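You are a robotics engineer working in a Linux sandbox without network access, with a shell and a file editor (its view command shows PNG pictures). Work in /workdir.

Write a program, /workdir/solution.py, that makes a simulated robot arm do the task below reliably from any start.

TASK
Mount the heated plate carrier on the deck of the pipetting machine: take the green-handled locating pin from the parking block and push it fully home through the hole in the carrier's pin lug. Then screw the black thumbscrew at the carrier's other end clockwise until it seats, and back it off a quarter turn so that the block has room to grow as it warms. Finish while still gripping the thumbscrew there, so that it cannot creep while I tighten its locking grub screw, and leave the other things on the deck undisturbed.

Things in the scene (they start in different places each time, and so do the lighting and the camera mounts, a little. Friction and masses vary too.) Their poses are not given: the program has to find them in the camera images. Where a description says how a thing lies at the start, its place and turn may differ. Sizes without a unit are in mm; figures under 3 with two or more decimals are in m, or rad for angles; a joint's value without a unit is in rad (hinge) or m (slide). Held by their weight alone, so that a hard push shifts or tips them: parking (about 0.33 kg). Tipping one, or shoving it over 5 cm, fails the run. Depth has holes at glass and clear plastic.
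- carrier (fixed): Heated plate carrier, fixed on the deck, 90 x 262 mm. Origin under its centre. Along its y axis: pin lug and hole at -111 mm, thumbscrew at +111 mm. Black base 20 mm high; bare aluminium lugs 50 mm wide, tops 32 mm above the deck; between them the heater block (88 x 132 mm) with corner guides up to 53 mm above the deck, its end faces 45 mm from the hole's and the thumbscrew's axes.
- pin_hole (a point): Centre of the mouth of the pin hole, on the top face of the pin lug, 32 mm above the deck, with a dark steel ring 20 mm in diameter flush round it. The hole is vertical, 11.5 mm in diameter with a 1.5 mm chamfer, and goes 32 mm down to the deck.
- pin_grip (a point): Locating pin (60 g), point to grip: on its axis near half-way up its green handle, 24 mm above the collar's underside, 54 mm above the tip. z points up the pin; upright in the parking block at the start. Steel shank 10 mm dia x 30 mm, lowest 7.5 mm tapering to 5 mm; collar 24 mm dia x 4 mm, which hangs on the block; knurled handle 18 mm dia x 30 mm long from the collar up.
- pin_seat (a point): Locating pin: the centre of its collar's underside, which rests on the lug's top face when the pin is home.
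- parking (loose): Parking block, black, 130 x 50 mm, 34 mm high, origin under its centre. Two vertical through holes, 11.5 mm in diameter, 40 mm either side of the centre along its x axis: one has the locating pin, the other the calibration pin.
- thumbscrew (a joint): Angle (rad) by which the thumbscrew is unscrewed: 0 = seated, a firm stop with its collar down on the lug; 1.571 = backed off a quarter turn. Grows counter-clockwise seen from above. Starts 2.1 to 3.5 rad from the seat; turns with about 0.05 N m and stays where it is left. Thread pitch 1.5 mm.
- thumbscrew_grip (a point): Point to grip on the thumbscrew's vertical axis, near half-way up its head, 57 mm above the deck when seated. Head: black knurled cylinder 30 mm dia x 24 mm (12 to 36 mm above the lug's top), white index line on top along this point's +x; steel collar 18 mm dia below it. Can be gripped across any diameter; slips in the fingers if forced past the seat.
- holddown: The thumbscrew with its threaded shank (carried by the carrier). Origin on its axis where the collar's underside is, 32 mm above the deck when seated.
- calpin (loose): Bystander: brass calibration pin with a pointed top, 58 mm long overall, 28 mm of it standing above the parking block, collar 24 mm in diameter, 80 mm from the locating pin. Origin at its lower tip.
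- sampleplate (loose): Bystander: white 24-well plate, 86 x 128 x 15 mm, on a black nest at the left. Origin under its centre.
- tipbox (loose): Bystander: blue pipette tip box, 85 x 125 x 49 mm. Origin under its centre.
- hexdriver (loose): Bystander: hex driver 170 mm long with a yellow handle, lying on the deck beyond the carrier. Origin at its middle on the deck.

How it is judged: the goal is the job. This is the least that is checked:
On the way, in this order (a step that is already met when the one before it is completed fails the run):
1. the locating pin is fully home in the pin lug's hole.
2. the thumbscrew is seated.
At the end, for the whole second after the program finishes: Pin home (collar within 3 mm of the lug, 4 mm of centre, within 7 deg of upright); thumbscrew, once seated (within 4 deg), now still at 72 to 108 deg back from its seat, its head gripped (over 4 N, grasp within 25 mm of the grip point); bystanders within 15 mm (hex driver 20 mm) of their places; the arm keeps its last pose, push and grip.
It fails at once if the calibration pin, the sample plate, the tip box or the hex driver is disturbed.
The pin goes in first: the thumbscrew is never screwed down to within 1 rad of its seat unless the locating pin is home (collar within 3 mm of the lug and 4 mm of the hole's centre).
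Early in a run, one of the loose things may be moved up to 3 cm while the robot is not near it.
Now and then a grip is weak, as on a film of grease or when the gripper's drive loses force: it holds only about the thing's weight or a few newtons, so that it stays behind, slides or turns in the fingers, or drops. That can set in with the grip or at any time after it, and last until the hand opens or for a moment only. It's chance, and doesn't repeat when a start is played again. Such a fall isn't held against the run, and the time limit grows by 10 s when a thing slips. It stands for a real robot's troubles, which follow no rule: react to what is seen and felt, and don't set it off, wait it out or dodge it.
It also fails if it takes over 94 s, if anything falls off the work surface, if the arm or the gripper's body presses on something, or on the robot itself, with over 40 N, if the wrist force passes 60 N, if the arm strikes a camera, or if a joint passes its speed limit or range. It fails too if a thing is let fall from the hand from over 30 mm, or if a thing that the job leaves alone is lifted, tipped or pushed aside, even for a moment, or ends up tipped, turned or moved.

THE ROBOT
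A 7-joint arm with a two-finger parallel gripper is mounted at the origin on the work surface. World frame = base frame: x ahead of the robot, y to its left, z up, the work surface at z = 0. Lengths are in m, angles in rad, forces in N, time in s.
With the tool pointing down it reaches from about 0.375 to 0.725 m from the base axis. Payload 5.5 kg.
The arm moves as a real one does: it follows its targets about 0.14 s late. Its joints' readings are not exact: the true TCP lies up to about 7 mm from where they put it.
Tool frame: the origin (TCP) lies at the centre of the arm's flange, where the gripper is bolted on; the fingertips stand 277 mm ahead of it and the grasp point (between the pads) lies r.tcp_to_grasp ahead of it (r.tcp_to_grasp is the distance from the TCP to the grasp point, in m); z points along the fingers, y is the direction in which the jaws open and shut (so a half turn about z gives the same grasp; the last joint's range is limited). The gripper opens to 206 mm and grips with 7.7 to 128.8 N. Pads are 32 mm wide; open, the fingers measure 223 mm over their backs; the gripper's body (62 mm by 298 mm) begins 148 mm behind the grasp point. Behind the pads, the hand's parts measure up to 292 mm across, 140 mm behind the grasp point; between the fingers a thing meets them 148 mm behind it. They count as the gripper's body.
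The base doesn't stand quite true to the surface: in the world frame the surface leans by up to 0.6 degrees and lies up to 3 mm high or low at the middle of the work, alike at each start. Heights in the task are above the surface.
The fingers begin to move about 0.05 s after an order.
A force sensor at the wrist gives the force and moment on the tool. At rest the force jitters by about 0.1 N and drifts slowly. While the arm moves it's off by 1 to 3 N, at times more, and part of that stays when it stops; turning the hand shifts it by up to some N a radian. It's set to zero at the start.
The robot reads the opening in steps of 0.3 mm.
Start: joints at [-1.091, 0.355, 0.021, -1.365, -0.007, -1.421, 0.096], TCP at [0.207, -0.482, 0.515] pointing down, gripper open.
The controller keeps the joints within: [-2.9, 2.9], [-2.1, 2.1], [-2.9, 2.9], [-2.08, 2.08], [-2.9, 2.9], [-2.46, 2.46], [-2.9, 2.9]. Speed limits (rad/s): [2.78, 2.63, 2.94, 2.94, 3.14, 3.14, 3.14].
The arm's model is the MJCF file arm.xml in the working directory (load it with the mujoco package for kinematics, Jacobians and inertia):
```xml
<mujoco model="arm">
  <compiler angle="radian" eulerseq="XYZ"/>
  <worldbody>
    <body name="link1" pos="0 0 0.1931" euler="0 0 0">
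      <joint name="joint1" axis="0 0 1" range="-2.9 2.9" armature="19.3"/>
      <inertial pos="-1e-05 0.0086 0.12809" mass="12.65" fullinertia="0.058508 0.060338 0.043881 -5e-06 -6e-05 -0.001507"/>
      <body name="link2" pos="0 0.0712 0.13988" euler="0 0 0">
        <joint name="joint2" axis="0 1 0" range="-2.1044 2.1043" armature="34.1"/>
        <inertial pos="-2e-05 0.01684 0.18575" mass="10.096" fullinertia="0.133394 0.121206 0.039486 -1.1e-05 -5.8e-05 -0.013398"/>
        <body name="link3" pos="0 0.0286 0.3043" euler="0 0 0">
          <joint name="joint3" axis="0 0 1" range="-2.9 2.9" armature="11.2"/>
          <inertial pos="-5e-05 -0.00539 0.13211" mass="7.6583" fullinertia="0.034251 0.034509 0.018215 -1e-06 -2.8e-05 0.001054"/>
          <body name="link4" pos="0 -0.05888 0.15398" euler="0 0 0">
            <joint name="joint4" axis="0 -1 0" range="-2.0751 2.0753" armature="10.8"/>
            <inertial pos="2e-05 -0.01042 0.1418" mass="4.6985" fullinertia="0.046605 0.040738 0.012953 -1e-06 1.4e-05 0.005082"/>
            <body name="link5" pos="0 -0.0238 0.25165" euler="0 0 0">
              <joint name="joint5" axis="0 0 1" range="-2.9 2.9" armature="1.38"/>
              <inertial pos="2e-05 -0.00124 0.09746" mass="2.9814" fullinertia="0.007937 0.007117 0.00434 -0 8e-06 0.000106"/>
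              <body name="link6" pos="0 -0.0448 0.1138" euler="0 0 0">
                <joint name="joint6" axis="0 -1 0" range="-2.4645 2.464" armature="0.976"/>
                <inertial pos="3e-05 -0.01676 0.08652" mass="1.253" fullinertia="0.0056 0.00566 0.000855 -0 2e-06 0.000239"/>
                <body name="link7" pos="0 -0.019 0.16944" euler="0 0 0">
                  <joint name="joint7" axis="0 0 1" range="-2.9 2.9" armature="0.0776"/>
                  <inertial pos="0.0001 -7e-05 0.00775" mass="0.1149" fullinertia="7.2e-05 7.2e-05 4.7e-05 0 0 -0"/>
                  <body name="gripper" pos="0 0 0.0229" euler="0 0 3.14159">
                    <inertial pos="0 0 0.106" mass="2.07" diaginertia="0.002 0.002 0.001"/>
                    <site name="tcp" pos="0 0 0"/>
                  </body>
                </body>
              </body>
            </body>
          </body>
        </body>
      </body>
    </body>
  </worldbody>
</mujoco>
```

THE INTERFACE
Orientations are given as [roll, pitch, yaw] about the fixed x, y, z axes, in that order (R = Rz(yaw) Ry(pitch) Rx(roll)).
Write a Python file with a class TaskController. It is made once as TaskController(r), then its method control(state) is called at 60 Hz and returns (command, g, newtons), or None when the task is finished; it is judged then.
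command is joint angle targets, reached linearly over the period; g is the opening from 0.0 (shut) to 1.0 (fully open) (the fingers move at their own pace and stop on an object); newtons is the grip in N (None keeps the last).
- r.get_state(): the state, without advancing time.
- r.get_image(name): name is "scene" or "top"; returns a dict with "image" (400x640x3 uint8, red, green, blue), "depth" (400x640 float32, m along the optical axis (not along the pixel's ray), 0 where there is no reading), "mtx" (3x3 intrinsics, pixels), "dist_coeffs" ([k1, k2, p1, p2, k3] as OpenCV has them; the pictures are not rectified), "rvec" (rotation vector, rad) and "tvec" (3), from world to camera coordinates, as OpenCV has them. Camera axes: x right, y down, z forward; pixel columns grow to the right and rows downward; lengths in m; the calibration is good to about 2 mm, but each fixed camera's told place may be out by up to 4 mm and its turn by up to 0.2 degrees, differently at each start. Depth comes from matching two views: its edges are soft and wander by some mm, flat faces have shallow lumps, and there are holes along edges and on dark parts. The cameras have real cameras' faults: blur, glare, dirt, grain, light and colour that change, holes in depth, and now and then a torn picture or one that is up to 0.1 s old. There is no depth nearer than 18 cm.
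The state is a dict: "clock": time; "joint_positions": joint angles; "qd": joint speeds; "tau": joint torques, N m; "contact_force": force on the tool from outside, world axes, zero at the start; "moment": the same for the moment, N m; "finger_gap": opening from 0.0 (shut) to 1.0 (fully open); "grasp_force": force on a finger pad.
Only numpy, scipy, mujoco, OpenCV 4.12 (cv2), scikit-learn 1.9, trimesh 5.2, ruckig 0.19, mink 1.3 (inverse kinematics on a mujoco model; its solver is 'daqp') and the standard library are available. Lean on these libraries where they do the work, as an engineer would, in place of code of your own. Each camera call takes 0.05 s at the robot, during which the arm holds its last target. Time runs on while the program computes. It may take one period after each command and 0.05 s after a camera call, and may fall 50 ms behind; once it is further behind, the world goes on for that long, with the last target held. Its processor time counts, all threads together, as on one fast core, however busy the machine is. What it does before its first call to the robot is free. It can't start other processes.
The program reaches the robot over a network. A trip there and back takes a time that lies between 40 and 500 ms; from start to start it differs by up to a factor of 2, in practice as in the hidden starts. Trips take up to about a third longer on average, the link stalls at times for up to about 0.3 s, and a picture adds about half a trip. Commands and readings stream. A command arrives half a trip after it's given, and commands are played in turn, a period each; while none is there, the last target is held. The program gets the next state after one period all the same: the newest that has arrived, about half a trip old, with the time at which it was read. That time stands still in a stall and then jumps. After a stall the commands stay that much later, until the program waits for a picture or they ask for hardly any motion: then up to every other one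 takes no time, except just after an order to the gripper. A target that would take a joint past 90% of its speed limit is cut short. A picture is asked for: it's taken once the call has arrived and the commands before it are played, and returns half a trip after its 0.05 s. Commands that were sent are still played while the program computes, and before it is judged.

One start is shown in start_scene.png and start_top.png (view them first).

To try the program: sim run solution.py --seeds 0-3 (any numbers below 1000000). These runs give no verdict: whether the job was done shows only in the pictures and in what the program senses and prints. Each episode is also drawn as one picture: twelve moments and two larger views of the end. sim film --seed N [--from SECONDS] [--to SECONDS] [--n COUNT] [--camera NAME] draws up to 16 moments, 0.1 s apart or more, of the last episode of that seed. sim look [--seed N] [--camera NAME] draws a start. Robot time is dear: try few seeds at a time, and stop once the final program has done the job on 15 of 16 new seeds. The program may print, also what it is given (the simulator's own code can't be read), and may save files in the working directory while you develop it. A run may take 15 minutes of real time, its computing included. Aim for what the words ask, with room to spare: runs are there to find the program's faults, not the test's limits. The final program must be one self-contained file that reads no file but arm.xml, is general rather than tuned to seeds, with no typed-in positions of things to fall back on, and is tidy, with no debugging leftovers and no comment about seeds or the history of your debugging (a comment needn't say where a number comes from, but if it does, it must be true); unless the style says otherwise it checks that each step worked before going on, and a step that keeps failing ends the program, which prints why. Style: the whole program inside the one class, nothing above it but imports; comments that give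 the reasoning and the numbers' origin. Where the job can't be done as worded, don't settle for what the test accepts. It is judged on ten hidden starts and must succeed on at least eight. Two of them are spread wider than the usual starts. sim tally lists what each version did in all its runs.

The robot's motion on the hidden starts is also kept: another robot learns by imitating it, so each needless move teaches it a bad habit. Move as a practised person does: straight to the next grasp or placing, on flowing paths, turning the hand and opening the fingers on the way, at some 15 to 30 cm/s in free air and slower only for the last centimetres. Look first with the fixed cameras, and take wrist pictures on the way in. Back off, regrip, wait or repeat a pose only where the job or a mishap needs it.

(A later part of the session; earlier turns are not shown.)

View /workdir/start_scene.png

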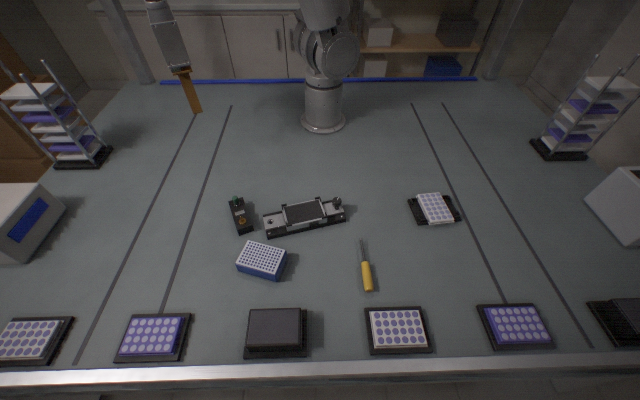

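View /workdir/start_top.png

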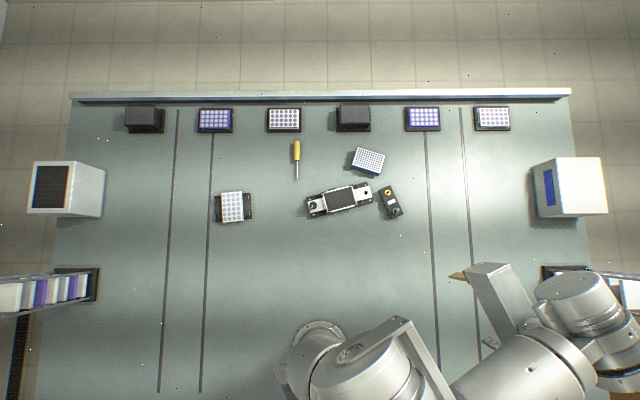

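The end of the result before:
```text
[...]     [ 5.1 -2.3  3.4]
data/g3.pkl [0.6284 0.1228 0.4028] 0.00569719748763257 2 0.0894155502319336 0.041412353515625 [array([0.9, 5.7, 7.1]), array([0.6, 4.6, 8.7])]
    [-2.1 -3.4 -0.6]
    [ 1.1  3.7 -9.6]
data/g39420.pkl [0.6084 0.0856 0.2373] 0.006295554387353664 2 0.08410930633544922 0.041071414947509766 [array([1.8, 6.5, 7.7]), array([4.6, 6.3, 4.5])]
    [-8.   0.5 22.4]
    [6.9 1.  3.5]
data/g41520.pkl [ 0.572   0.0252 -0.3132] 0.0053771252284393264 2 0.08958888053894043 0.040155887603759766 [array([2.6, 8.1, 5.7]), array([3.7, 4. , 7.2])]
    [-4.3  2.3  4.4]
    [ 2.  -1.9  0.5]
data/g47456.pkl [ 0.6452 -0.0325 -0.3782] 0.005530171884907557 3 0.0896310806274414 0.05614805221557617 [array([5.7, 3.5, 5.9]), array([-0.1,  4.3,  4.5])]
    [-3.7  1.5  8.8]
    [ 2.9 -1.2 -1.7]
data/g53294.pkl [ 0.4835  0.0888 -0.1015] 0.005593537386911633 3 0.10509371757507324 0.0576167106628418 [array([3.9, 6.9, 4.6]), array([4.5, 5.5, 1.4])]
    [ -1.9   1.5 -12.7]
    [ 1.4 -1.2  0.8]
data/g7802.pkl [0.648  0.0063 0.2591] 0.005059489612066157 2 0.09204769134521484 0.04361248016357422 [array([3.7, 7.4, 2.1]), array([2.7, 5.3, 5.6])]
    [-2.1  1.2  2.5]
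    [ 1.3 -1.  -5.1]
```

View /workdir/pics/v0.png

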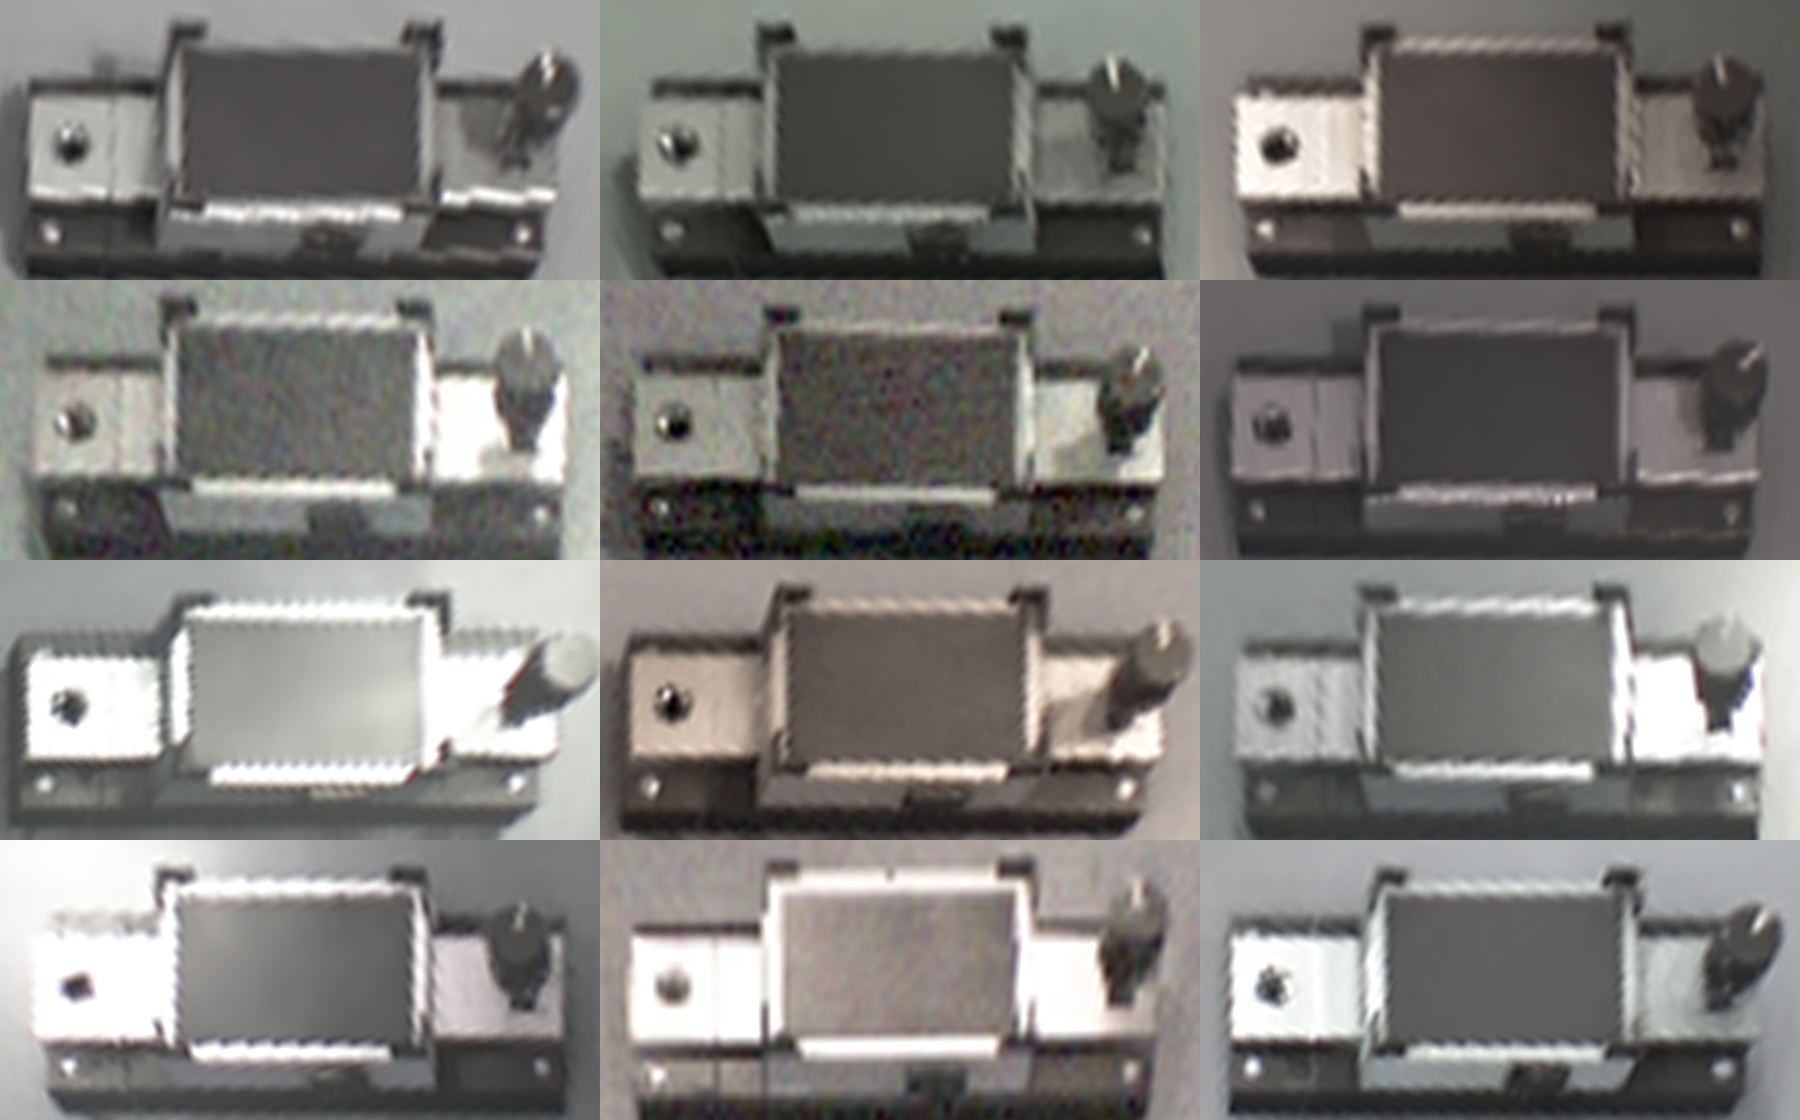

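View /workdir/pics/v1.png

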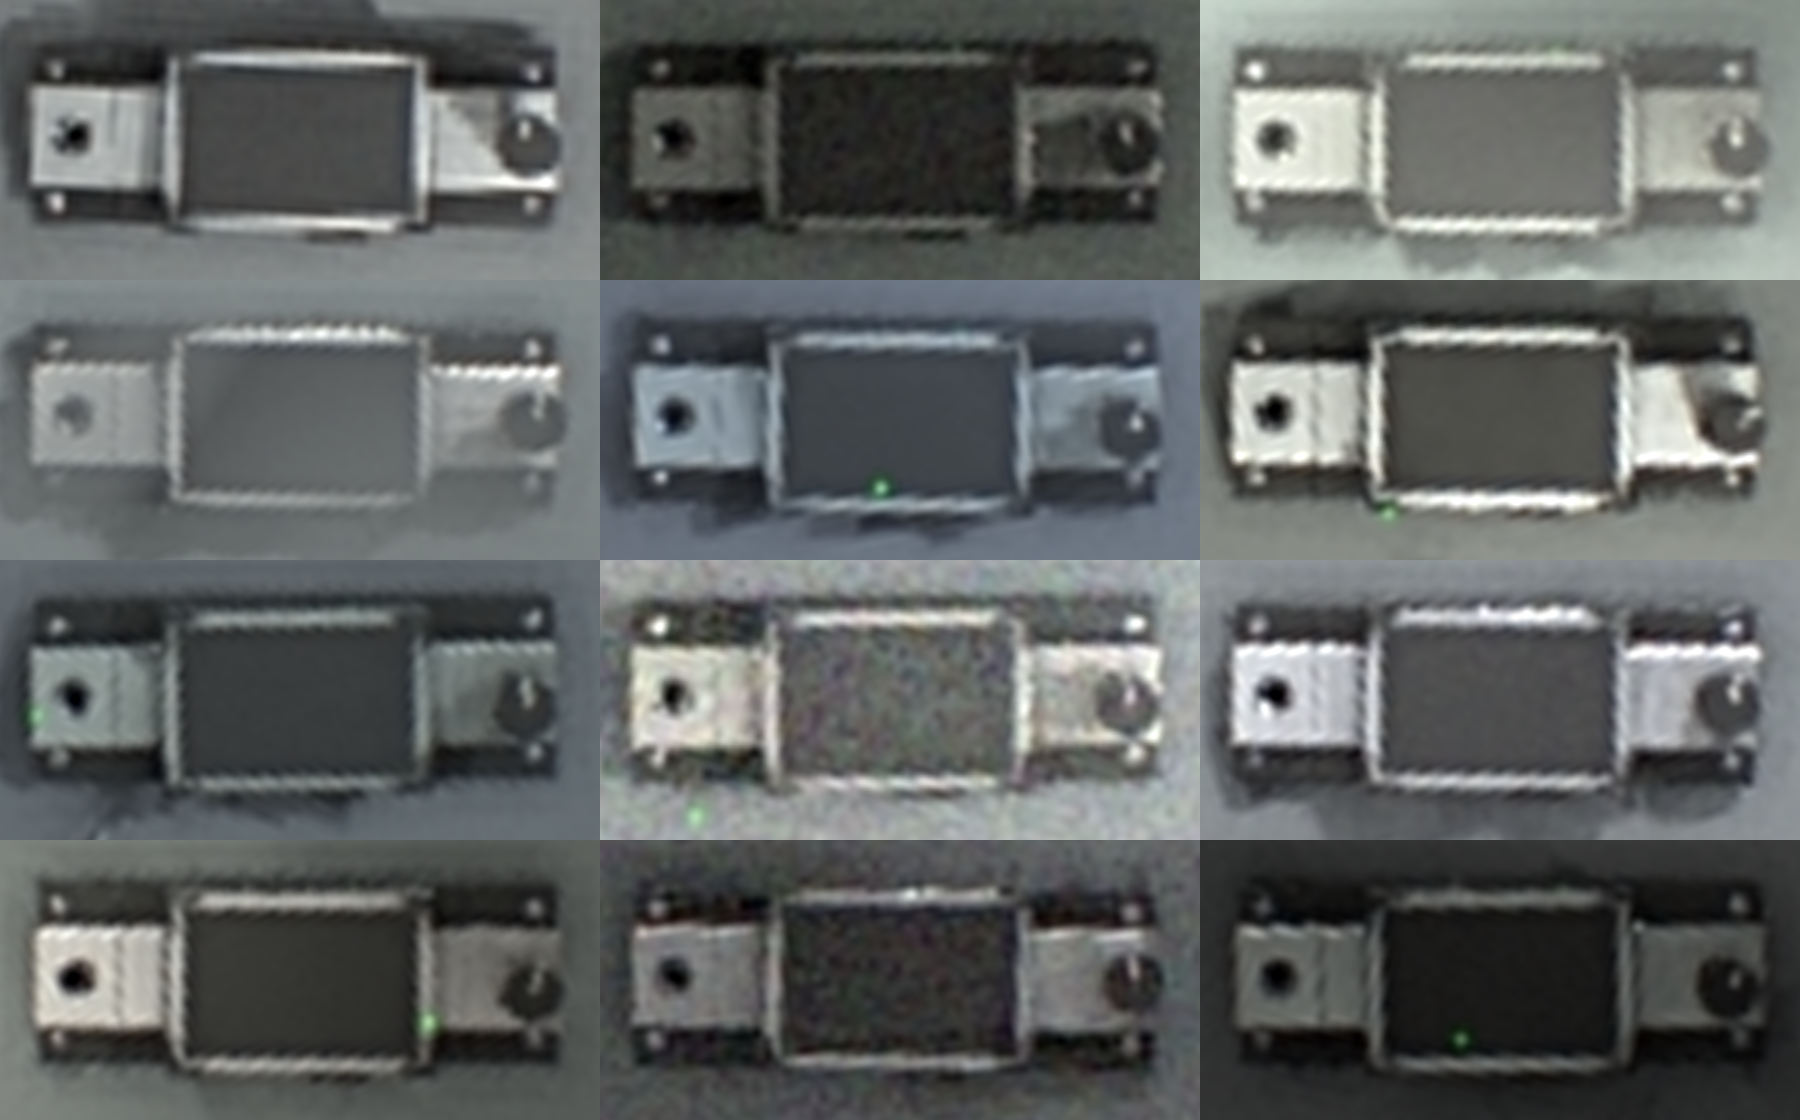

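```bash
cd /workdir; cat > base.py <<'E'
import cv2
import mink
import mujoco
import numpy as np
import ruckig
from scipy import ndimage, optimize


class TaskController:
    DT = 1 / 60
    STROKE = 0.206
    CELL, MAP_ORIGIN, MAP_SHAPE = 0.004, np.array([0.1, -0.8]), (190, 400)

    def __init__(self, r):
        self.r = r
        self.model = mujoco.MjModel.from_xml_path("arm.xml")
        self.sensed = mink.Configuration(self.model)
        self.planned = mink.Configuration(self.model)
        self.tool_task = mink.FrameTask("tcp", "site", 1.0, 1.0)
        self.posture_task = mink.PostureTask(self.model, [0, 0, 0.01, 0, 0, 0, 0])
        self.limits = [mink.ConfigurationLimit(self.model)]
        self.otg, self.plan, self.step = ruckig.Ruckig(4, self.DT), ruckig.InputParameter(4), ruckig.OutputParameter(4)
        self.plan.synchronization = ruckig.Synchronization.Phase
        self.plan.max_acceleration = [0.9, 0.9, 0.9, 6.0]
        self.plan.max_jerk = [8.0, 8.0, 8.0, 40.0]
        self.state = r.get_state()
        q = np.array(self.state["joint_positions"])
        self.planned.update(q)
        self.posture_task.set_target(q)
        self.sense(self.state)
        self.plan.current_position = self.pose
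        self.aim(self.pose)
        self.gap, self.grip = self.STROKE, 20.0
        self.job = self.run()

    def control(self, state):
        self.sense(state)
        try:
            next(self.job)
        except StopIteration:
            return None
        self.otg.update(self.plan, self.step)
        self.step.pass_to_input(self.plan)
        x, y, z, yaw = self.plan.current_position
        self.tool_task.set_target(mink.SE3.from_rotation_and_translation(
            mink.SO3.from_rpy_radians(np.pi, 0, yaw), np.array([x, y, z + self.r.tcp_to_grasp])))
        for _ in range(2):
            self.planned.integrate_inplace(mink.solve_ik(
                self.planned, [self.tool_task, self.posture_task], self.DT, "daqp", 1e-8, limits=self.limits), self.DT)
        return self.planned.q.copy(), self.gap / self.STROKE, self.grip

    def sense(self, state):
        self.state = state
        q = np.array(state["joint_positions"])
        self.sensed.update(q)
        tool = self.sensed.get_transform_frame_to_world("tcp", "site").as_matrix()
        rough = q[0] + q[2] - q[6]
        yaw = rough + (np.arctan2(tool[1, 0], tool[0, 0]) - rough + np.pi) % (2 * np.pi) - np.pi
        self.pose = np.r_[tool[:3, 3] + tool[:3, 2] * self.r.tcp_to_grasp, yaw]

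    def aim(self, goal, speed=0.28, spin=1.5):
        self.goal = np.array(goal, float)
        way = np.abs(self.goal[:3] - self.plan.current_position[:3]) + 1e-6
        self.plan.max_velocity = np.r_[speed * np.maximum(way / np.linalg.norm(way), 0.3), spin]
        self.plan.target_position = self.goal

    def move(self, goal, speed=0.28, spin=1.5, within=1e-4):
        self.aim(goal, speed, spin)
        while np.linalg.norm((self.goal - self.plan.current_position) * [1, 1, 1, 0.05]) > within:
            yield

    def wait(self, seconds):
        for _ in range(round(seconds / self.DT)):
            yield

    def look(self, name):
        view = self.r.get_image(name)
        turn = cv2.Rodrigues(view["rvec"])[0]
        eye = -turn.T @ view["tvec"]
        v, u = np.nonzero(view["depth"])
        k = view["mtx"]
        rays = np.c_[(u - k[0, 2]) / k[0, 0], (v - k[1, 2]) / k[1, 1], np.ones(len(u))] @ turn
        points = eye + rays * view["depth"][v, u, None]
        reach = np.hypot(points[:, 0], points[:, 1])
        points = points[(reach > 0.25) & (reach < 0.88) & (points[:, 0] > 0.1) & (points[:, 2] < 0.11)]
        basis = np.c_[points[:, :2], np.ones(len(points))]
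        flat = np.abs(points[:, 2]) < 0.025
        for band in (0.01, 0.006, 0.005):
            plane = np.linalg.lstsq(basis[flat][::5], points[flat, 2][::5], rcond=None)[0]
            flat = np.abs(points[:, 2] - basis @ plane) < band
        points[:, 2] -= basis @ plane
        return dict(view, eye=eye, points=points, plane=plane)

    def height_map(self, views):
        points = np.vstack([v["points"] for v in views])
        span = np.c_[self.MAP_ORIGIN, self.MAP_ORIGIN + np.array(self.MAP_SHAPE) * self.CELL] - self.CELL / 2
        total, count = (ndimage.gaussian_filter(np.histogram2d(*points[:, :2].T, self.MAP_SHAPE, span, weights=w)[0], 0.8)
                        for w in (points[:, 2], None))
        return total / (count + 1e-6)

    def deck(self, xy):
        return np.asarray(xy)[..., :2] @ self.plane[:2] + self.plane[2]

    def project(self, view, points):
        world = np.array(points, float).reshape(-1, 3)
        world[:, 2] += self.deck(world)
        return cv2.projectPoints(world, view["rvec"], view["tvec"], view["mtx"], view["dist_coeffs"])[0][:, 0]

    def sample(self, view, picture, points):
        return ndimage.map_coordinates(picture, self.project(view, points).T[::-1], order=1)

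    @staticmethod
    def place(pose, points):
        c, s = np.cos(pose[2]), np.sin(pose[2])
        return np.asarray(points) @ np.array([[c, s, 0], [-s, c, 0], [0, 0, 1]]) + [pose[0], pose[1], 0]

    def find_carrier(self, heights):
        x, y = (a.ravel() for a in np.mgrid[-56:57:7, -140:141:7])
        shape = np.c_[x, y, np.select([np.hypot(x, y - 111) < 15, (abs(x) < 44) & (abs(y) < 66),
                                       (abs(x) < 25) & (abs(y) < 131), (abs(x) < 45) & (abs(y) < 131)],
                                      [68, 47, 32, 20])] / 1000

        def misfit(pose):
            cells = (self.place(pose, shape)[:, :2] - self.MAP_ORIGIN) / self.CELL
            return ndimage.map_coordinates(heights, cells.T, order=1) - shape[:, 2]

        peaks = (heights == ndimage.maximum_filter(heights, 11)) & (heights > 0.052) & (heights < 0.085)
        guesses = [(px + 0.111 * np.sin(a), py - 0.111 * np.cos(a), a)
                   for px, py in np.argwhere(peaks) * self.CELL + self.MAP_ORIGIN for a in np.arange(-np.pi, np.pi, 0.1)]
        if not guesses:
            return None
        fit = optimize.least_squares(misfit, min(guesses, key=lambda p: np.abs(misfit(p)).mean()),
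                                     loss="soft_l1", f_scale=0.005, x_scale=[1, 1, 10], max_nfev=15)
        return fit.x if np.abs(fit.fun).mean() < 0.009 else None

    def refine_carrier(self, view, pose):
        pairs = [[(s * 22, y, 32), (s * 28, y, 32)] for s in (-1, 1) for y in np.r_[-126:-74:5, 76:127:5]]
        pairs += [[(s * 42, y, 47), (s * 35, y, 47)] for s in (-1, 1) for y in range(-45, 46, 10)]
        pairs += [[(x, s * 64, 47), (x, s * 57, 47)] for s in (-1, 1) for x in range(-24, 25, 8)]
        pairs += [[(r * np.cos(a), r * np.sin(a) - 111, 32) for r in (12, 5)] for a in np.arange(32) * np.pi / 16]
        points = np.reshape(pairs, (-1, 3)) / 1000
        grey = cv2.GaussianBlur(view["image"].mean(2, dtype=np.float32), (0, 0), 0.5)

        def contrast(p):
            light, dark = self.sample(view, grey, self.place(p, points)).reshape(-1, 2).T
            return -np.mean((light - dark) / (light + dark + 20))

        start = min((pose + [dx, dy, 0] for dx in np.linspace(-0.012, 0.012, 7) for dy in np.linspace(-0.008, 0.008, 5)), key=contrast)
        fit = optimize.minimize(contrast, start, method="Nelder-Mead", options=dict(
            initial_simplex=start + np.r_[np.zeros((1, 3)), np.diag([0.002, 0.002, 0.015])], xatol=2e-4, fatol=1))
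        return fit.x, -fit.fun

    @staticmethod
    def greenness(view):
        rgb = view["image"].astype(np.float32)
        rgb *= 100 / np.median(rgb[140:260:4, 200:440:4], axis=(0, 1))
        return (rgb[..., 1] - (rgb[..., 0] + rgb[..., 2]) / 2) / (rgb.mean(2) + 40)

    def find_pin(self, views, heights):
        spots = np.argwhere((heights > 0.045) & (heights < 0.075)) * self.CELL + self.MAP_ORIGIN
        points = np.c_[spots, np.full(len(spots), 0.056)]
        score = np.min([self.sample(v, cv2.GaussianBlur(self.greenness(v), (0, 0), 1.5), points) for v in views], 0)
        return spots[score.argmax()], score.max()

    def refine_pin(self, view, xy, span=0.012):
        green = self.greenness(view)
        smooth = cv2.GaussianBlur(cv2.medianBlur(green, 3), (0, 0), 1.2)
        grid = np.mgrid[-span:span:0.002, -span:span:0.002].reshape(2, -1).T + xy
        score = self.sample(view, smooth, np.c_[grid, np.full(len(grid), 0.053)])
        xy = grid[score.argmax()]
        for _ in range(2):
            grid = np.mgrid[-28:29:2, -28:29:2].reshape(2, -1).T / 1000 + xy
            weight = np.clip(self.sample(view, green, np.c_[grid, np.full(len(grid), 0.053)]) / score.max() - 0.35, 0, 0.45)
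            xy = weight @ grid / weight.sum()
        return xy, score.max()
E
cat > t1.py <<'E'
import pickle,glob,time,numpy as np,cv2
from base import TaskController as T
np.set_printoptions(suppress=True,linewidth=200)
class R:
    def __init__(s,d): s.d=dict(d[:2])
    def get_image(s,n): return s.d[n]
for f in sorted(glob.glob('data/g*.pkl')):
    c=T.__new__(T);c.r=R(pickle.load(open(f,'rb')));t=[time.process_time()]
    vs=[c.look(n) for n in('scene','top')];c.plane=(vs[0]['plane']+vs[1]['plane'])/2;t.append(time.process_time())
    H=c.height_map(vs);p=c.find_carrier(H);t.append(time.process_time())
    ps=[c.refine_carrier(v,p) for v in vs];t.append(time.process_time())
    xy,s=c.find_pin(vs,H);pp=[c.refine_pin(v,xy) for v in vs];t.append(time.process_time())
    h=[c.place(q[0],[0,-.111,0])[:2] for q in ps]
    print(f[5:10],'dh',((h[0]-h[1])*1e3).round(1),'dyaw',round(1e3*(ps[0][0][2]-ps[1][0][2]),1),round(1e3*(p[2]-ps[1][0][2]),1),np.round([q[1] for q in ps],2),'pin',xy.round(3),round(s,2),np.round([q[1] for q in pp],2),'rel',((pp[0][0]-pp[1][0]-h[0]+h[1])*1e3).round(1),np.diff(t).round(2))
E
python t1.py
```

```text
g0.pk dh [4.7 1.4] dyaw -6.0 6.1 [0.24 0.32] pin [ 0.444 -0.252] 0.09 [0.16 0.1 ] rel [-3.4  3.4] [0.62 0.32 0.12 0.1 ]
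g1.pk dh [-2.5  2.5] dyaw -3.7 6.1 [0.23 0.31] pin [ 0.592 -0.228] 0.11 [0.14 0.12] rel [-4.4  1.2] [0.57 0.32 0.1  0.09]
g1271 dh [ 3.  -1.8] dyaw -2.4 -4.6 [0.31 0.24] pin [ 0.536 -0.332] 0.05 [0.06 0.05] rel [-6.2  0.6] [0.51 0.31 0.12 0.09]
g2.pk dh [-5.  -0.6] dyaw -4.4 5.5 [0.2  0.16] pin [ 0.54 -0.26] 0.09 [0.11 0.09] rel [-4.6 -1.4] [0.53 0.32 0.09 0.08]
g2298 dh [ 1.3 -0.8] dyaw 2.6 9.8 [0.28 0.28] pin [ 0.416 -0.3  ] 0.11 [0.22 0.12] rel [3.7 5.6] [0.43 0.3  0.1  0.08]
g2984 dh [0.6 2.4] dyaw -7.0 1.1 [0.23 0.37] pin [ 0.528 -0.376] 0.09 [0.14 0.09] rel [-4.6  1.4] [0.5  0.33 0.08 0.09]
g3.pk dh [ 5.7 -6.3] dyaw 2.3 2.2 [0.22 0.28] pin [ 0.436 -0.428] 0.07 [0.08 0.1 ] rel [-4.8  2.8] [0.43 0.34 0.1  0.09]
g3942 dh [-4.  -0.2] dyaw 5.3 -1.4 [0.27 0.27] pin [ 0.488 -0.348] 0.09 [0.15 0.1 ] rel [-4.7 -0.3] [0.47 0.3  0.11 0.09]
g4152 dh [4.5 3.1] dyaw -1.3 5.7 [0.22 0.32] pin [ 0.516 -0.292] 0.08 [0.12 0.09] rel [-6.4  1.1] [0.43 0.3  0.11 0.08]
g4745 dh [ 2.6 -0. ] dyaw 12.4 10.0 [0.22 0.35] pin [ 0.468 -0.392] 0.07 [0.07 0.11] rel [-8.4  0.3] [0.37 0.32 0.12 0.1 ]
g5329 dh [5.7 0.7] dyaw -5.6 10.5 [0.19 0.33] pin [ 0.676 -0.228] 0.07 [0.1  0.07] rel [-6.3 -6.9] [0.41 0.3  0.12 0.09]
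g7802 dh [ 7.7 -0.6] dyaw 0.1 2.0 [0.28 0.37] pin [ 0.48  -0.212] 0.09 [0.1 0.1] rel [-6.3  4.5] [0.44 0.34 0.1  0.09]
```

```bash
cd /workdir; cat > t2.py <<'E'
import pickle,glob,time,numpy as np,cv2
from base import TaskController as T
class R:
    def __init__(s,d): s.d=dict(d[:2])
    def get_image(s,n): return s.d[n]
out=[]
for f in sorted(glob.glob('data/g*.pkl')):
    c=T.__new__(T);c.r=R(pickle.load(open(f,'rb')))
    vs=[c.look(n) for n in('scene','top')];c.plane=(vs[0]['plane']+vs[1]['plane'])/2
    H=c.height_map(vs);xy,s=c.find_pin(vs,H);row=[]
    for v in vs:
        p=c.refine_pin(v,xy)[0];uv=c.project(v,[*p,.053])[0];u0,v0=(uv-[11,20]).astype(int)
        g=cv2.cvtColor(np.clip(c.greenness(v)*900+60,0,255).astype(np.uint8),cv2.COLOR_GRAY2BGR)
        for a in((255*(v['image'][...,::-1]/255)**.7).astype(np.uint8),g):
            b=cv2.resize(a[v0:v0+42,u0:u0+22],None,fx=7,fy=7,interpolation=0)
            cv2.circle(b,tuple(((uv-[u0,v0]+.5)*7).astype(int)),2,(0,0,255),-1);row.append(b)
    out.append(np.hstack(row))
cv2.imwrite('pics/v.png',np.vstack([np.hstack(out[i:i+3]) for i in range(0,12,3)]))
E
python t2.py
```

View /workdir/pics/v.png

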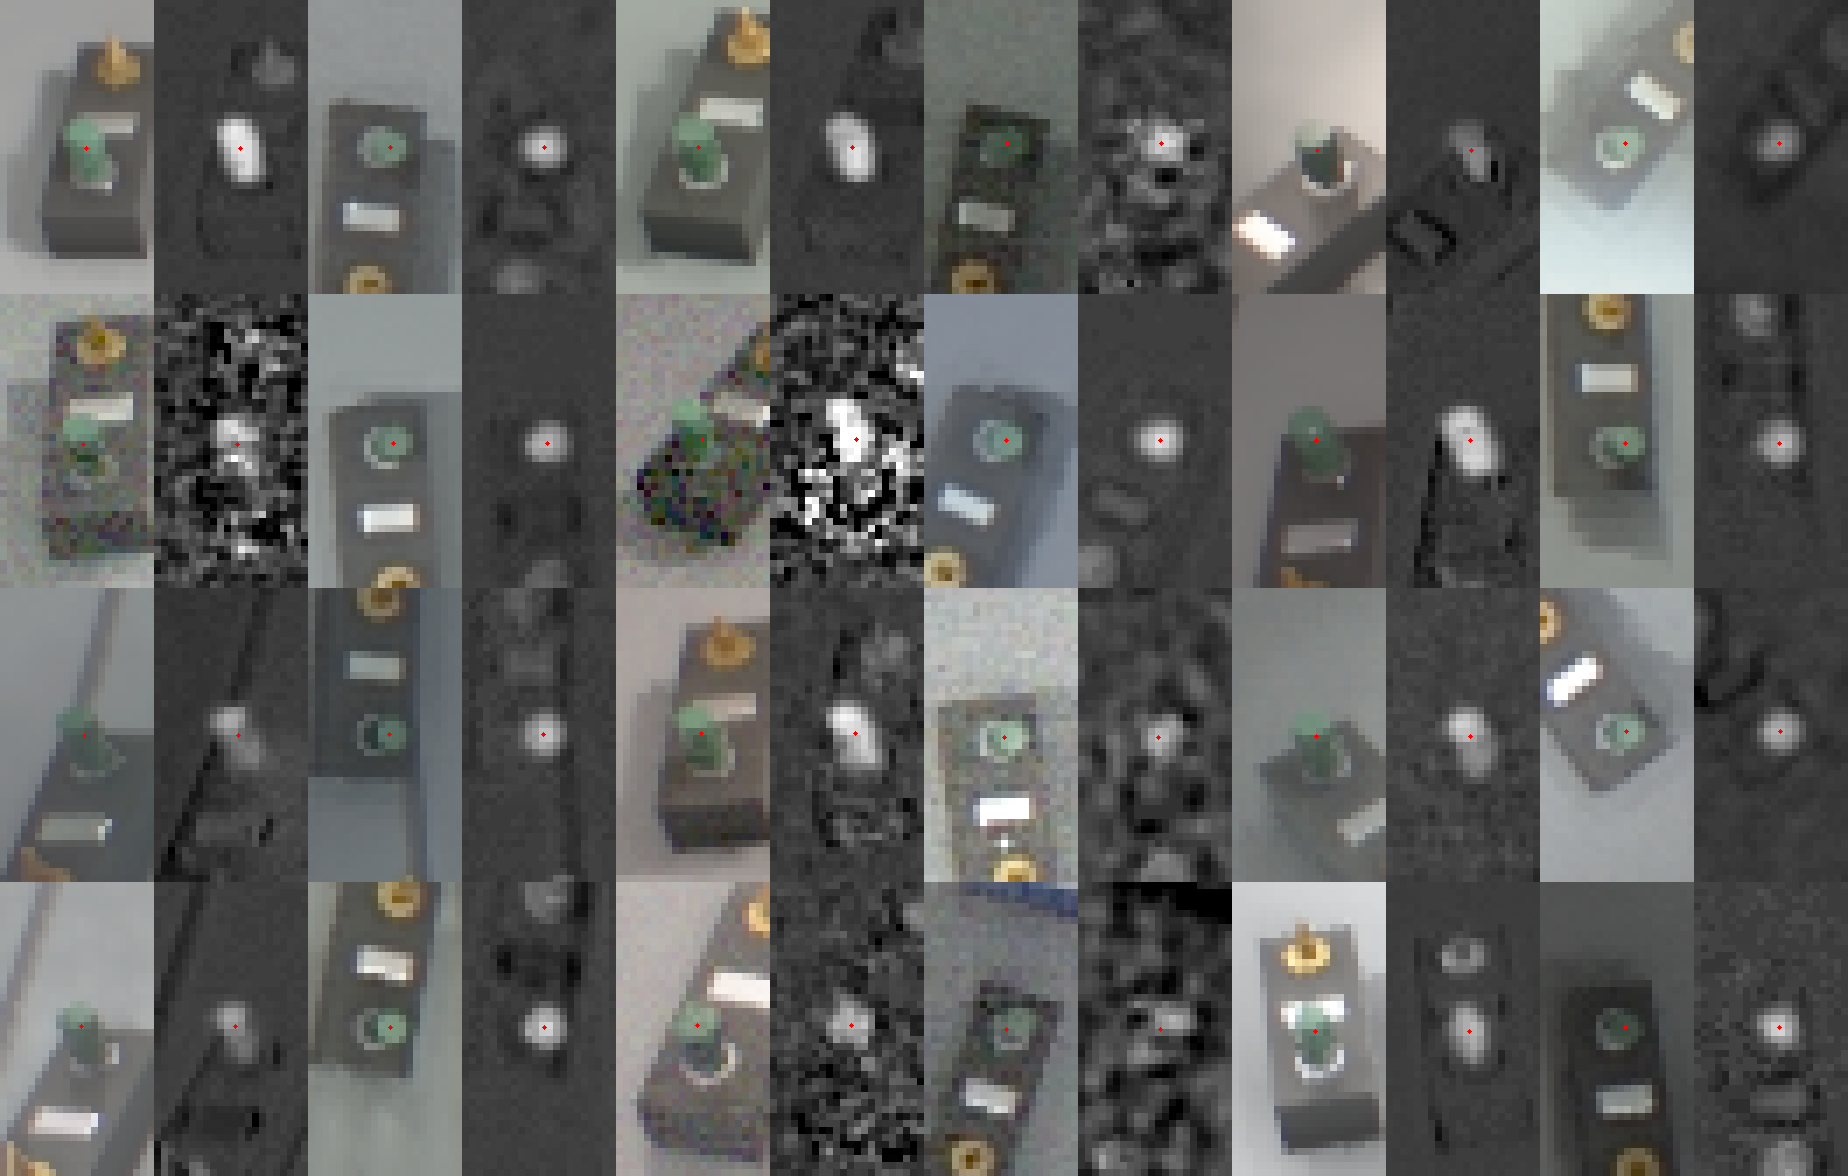

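```bash
cd /workdir; mkdir -p log; cat > dev.txt <<'E'


_Base = TaskController
class TaskController(_Base):
    def __init__(self, r):
        import pickle
        self._log=[]; self._ims=[]; self._notes=[]
        outer=self
        class R:
            tcp_to_grasp=r.tcp_to_grasp
            def get_state(s): return r.get_state()
            def get_image(s,n):
                im=r.get_image(n); st=r.get_state(); outer._ims.append((n,im,st,np.array(outer.goal) if hasattr(outer,'goal') else None)); return im
        self._r=r
        super().__init__(R())
    def _save(self):
        import pickle
        name=TAG+'_%06d'%int(abs(self._ims[0][1]['tvec'][0])*1e6)
        print('LOG',name)
        with open('log/'+name+'.pkl','wb') as f: pickle.dump(dict(log=np.array(self._log),ims=self._ims,notes=self._notes),f)
    def control(self, st):
        try: out=super().control(st)
        except BaseException:
            self._save(); raise
        self._log.append(np.r_[st['clock'],self.pose,self.plan.current_position,st['contact_force'],st['moment'],st['finger_gap']*.206,self.gap,st['grasp_force'],self.grip,st['joint_positions']])
        if out is None: self._save()
        return out
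E
cat > exp1.txt <<'E'

    def F(self): return np.array(self.state['contact_force'])
    def run(self):
        cv2.setNumThreads(1)
        vs=[self.look(n) for n in('scene','top')];self.plane=(vs[0]['plane']+vs[1]['plane'])/2
        H=self.height_map(vs);p=self.find_carrier(H);p=np.mean([self.refine_carrier(v,p)[0] for v in vs],0)
        xy,s=self.find_pin(vs,H);pp=[self.refine_pin(v,xy)[0] for v in vs];pin=(pp[0]+[.005,0]+pp[1])/2
        hole=self.place(p,[0,-.111,0])[:2];screw=self.place(p,[0,.111,0])[:2]
        print(pin,hole,screw,self.plane)
        yaw=np.arctan2(*(vs[0]['eye'][:2]-pin)[::-1]);self.gap=.05;d=self.deck(pin)
        yield from self.move([*pin,d+.10,yaw]);yield from self.wait(.3)
        v=self.look('scene');self.look('top');new=self.refine_pin(v,pp[0],.04)[0];print('moved',new-pp[0])
        if np.linalg.norm(new-pp[0])>.005: pin=pin+new-pp[0];yield from self.move([*pin,d+.10,yaw])
        yield from self.move([*pin,d+.058,yaw],.1);yield from self.wait(.4);self.look('scene')
        self.grip=15
        while self.gap>.012: self.gap-=.025*self.DT;yield
        self.gap=0;yield from self.wait(.5)
        yield from self.move([*pin,d+.11,yaw],.1);yield from self.wait(.4)
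        d=self.deck(hole)
        yield from self.move([*hole,d+.1,yaw]);yield from self.wait(.4);self.look('scene')
        f0=self.F();self.aim([*hole,d+.046,yaw],.012)
        for i in range(400):
            yield
            if self.F()[2]-f0[2]>5:break
        print('stop',self.pose[2]-d);self.aim(self.plan.current_position);yield from self.wait(.7)
        if self.pose[2]-d>.065:return
        self.gap=.045;yield from self.wait(.5)
        yield from self.move([*hole,d+.11,yaw]);d=self.deck(screw);yaw=p[2]+np.pi/2;self.gap=.055
        yield from self.move([*screw,d+.11,yaw]);yield from self.wait(.3);self.look('scene')
        yield from self.move([*screw,d+.059,yaw],.1);yield from self.wait(.4)
        f0=self.F();self.grip=10
        while self.gap>.022:
            self.gap-=.025*self.DT;yield
        self.gap=0;yield from self.wait(.6)
        for i in range(90):
            g=self.goal.copy();g[:2]+=(self.F()-f0)[:2]*.0003*self.DT;self.aim(g);yield
        self.grip=15
        yield from self.move(self.goal+[0,0,0,-3.9],spin=1.0);yield from self.wait(.5);self.look('scene')
        yield from self.move(self.goal+[0,0,0,1.57],spin=1.0);yield from self.wait(.5);self.look('scene')
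E
(cat base.py exp1.txt; echo; echo "TAG='a'"; cat dev.txt) > exp.py; sim run exp.py --seeds 0-2
cat > plot.py <<'E'
import pickle,sys,numpy as np,cv2
def plot(f,t0=0,t1=99,W=1800):
    L=pickle.load(open(f,'rb'))['log'];L=L[(L[:,0]>=t0)&(L[:,0]<=t1)];t=L[:,0];out=[]
    for name,Y in(('xy err mm',(L[:,5:7]-L[:,1:3]).clip(-.004,.004)*1e3),('z',L[:,[3,7]].clip(0,.13)*1e3),('yaw',L[:,[4,8]]),('F',L[:,9:12]),('Mxy',L[:,12:14]),('Mz',L[:,14:15]),('gap,grip',np.c_[L[:,15:17].clip(0,.06)*1e3,L[:,17]])):
        h=170;im=np.full((h,W,3),255,np.uint8);lo,hi=Y.min(),Y.max()+1e-6
        X=lambda t_:(t_-t[0])/(t[-1]-t[0])*(W-1);Z=lambda y:(h-8)-(y-lo)/(hi-lo)*(h-16)
        for s in range(int(t[0])+1,int(t[-1])+1): cv2.line(im,(int(X(s)),0),(int(X(s)),h),(225,)*3);cv2.putText(im,str(s),(int(X(s)),h-2),0,.35,(90,)*3)
        cv2.line(im,(0,int(Z(0))),(W,int(Z(0))),(200,)*3);cv2.line(im,(0,0),(W,0),(0,0,0))
        for y,c in zip(Y.T,((0,0,220),(0,150,0),(220,0,0))): cv2.polylines(im,[np.c_[X(t),Z(y)].astype(np.int32)],False,c,1,cv2.LINE_AA)
        cv2.putText(im,'%s [%.3f, %.3f]'%(name,lo,hi),(3,14),0,.5,(0,0,0));out.append(im)
    return np.vstack(out)
if __name__=='__main__': cv2.imwrite('pics/'+sys.argv[2]+'.png',plot('log/'+sys.argv[1]+'.pkl',*map(float,sys.argv[3:])))
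E
```

```text
seed 0: ran (30.22 s, 0.07 s of it while the program computed)
  peaks (forces smoothed over 0.04 s; joint_speed as a share of its limit): {'wrist_N': 35.99, 'joint_speed': 0.65}
  printed:
    [ 0.5397949  -0.26323646] [0.48532789 0.00678975] [0.57884653 0.20813092] [0.00350692 0.00690988 0.00374212]
    moved [0.00042703 0.00076686]
    stop 0.054807268693358356
    LOG a_026389
seed 1: ran (14.21 s, 0.07 s of it while the program computed)
  peaks (forces smoothed over 0.04 s; joint_speed as a share of its limit): {'wrist_N': 31.84, 'joint_speed': 0.37}
  printed:
    [ 0.44209006 -0.42527381] [0.67324928 0.01816146] [0.58575136 0.22219115] [ 0.0050414   0.00786005 -0.00207731]
    moved [0.00133806 0.00130551]
    stop 0.08266113899315547
    LOG a_064775
seed 2: ran (13.17 s, 0.08 s of it while the program computed)
  peaks (forces smoothed over 0.04 s; joint_speed as a share of its limit): {'wrist_N': 11.99, 'joint_speed': 0.26}
  printed:
    [ 0.59230981 -0.22988747] [ 0.53393234 -0.12401613] [0.61410407 0.08300197] [ 0.00673926  0.0068351  -0.00135163]
    moved [ 1.61297091e-04 -1.76046269e-05]
    stop 0.07929097524568471
    LOG a_004933
seed 0 drawn, picture: /workdir/pics/film_15_0.png
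seed 1 drawn, picture: /workdir/pics/film_15_1.png
seed 2 drawn, picture: /workdir/pics/film_15_2.png
3 run
```

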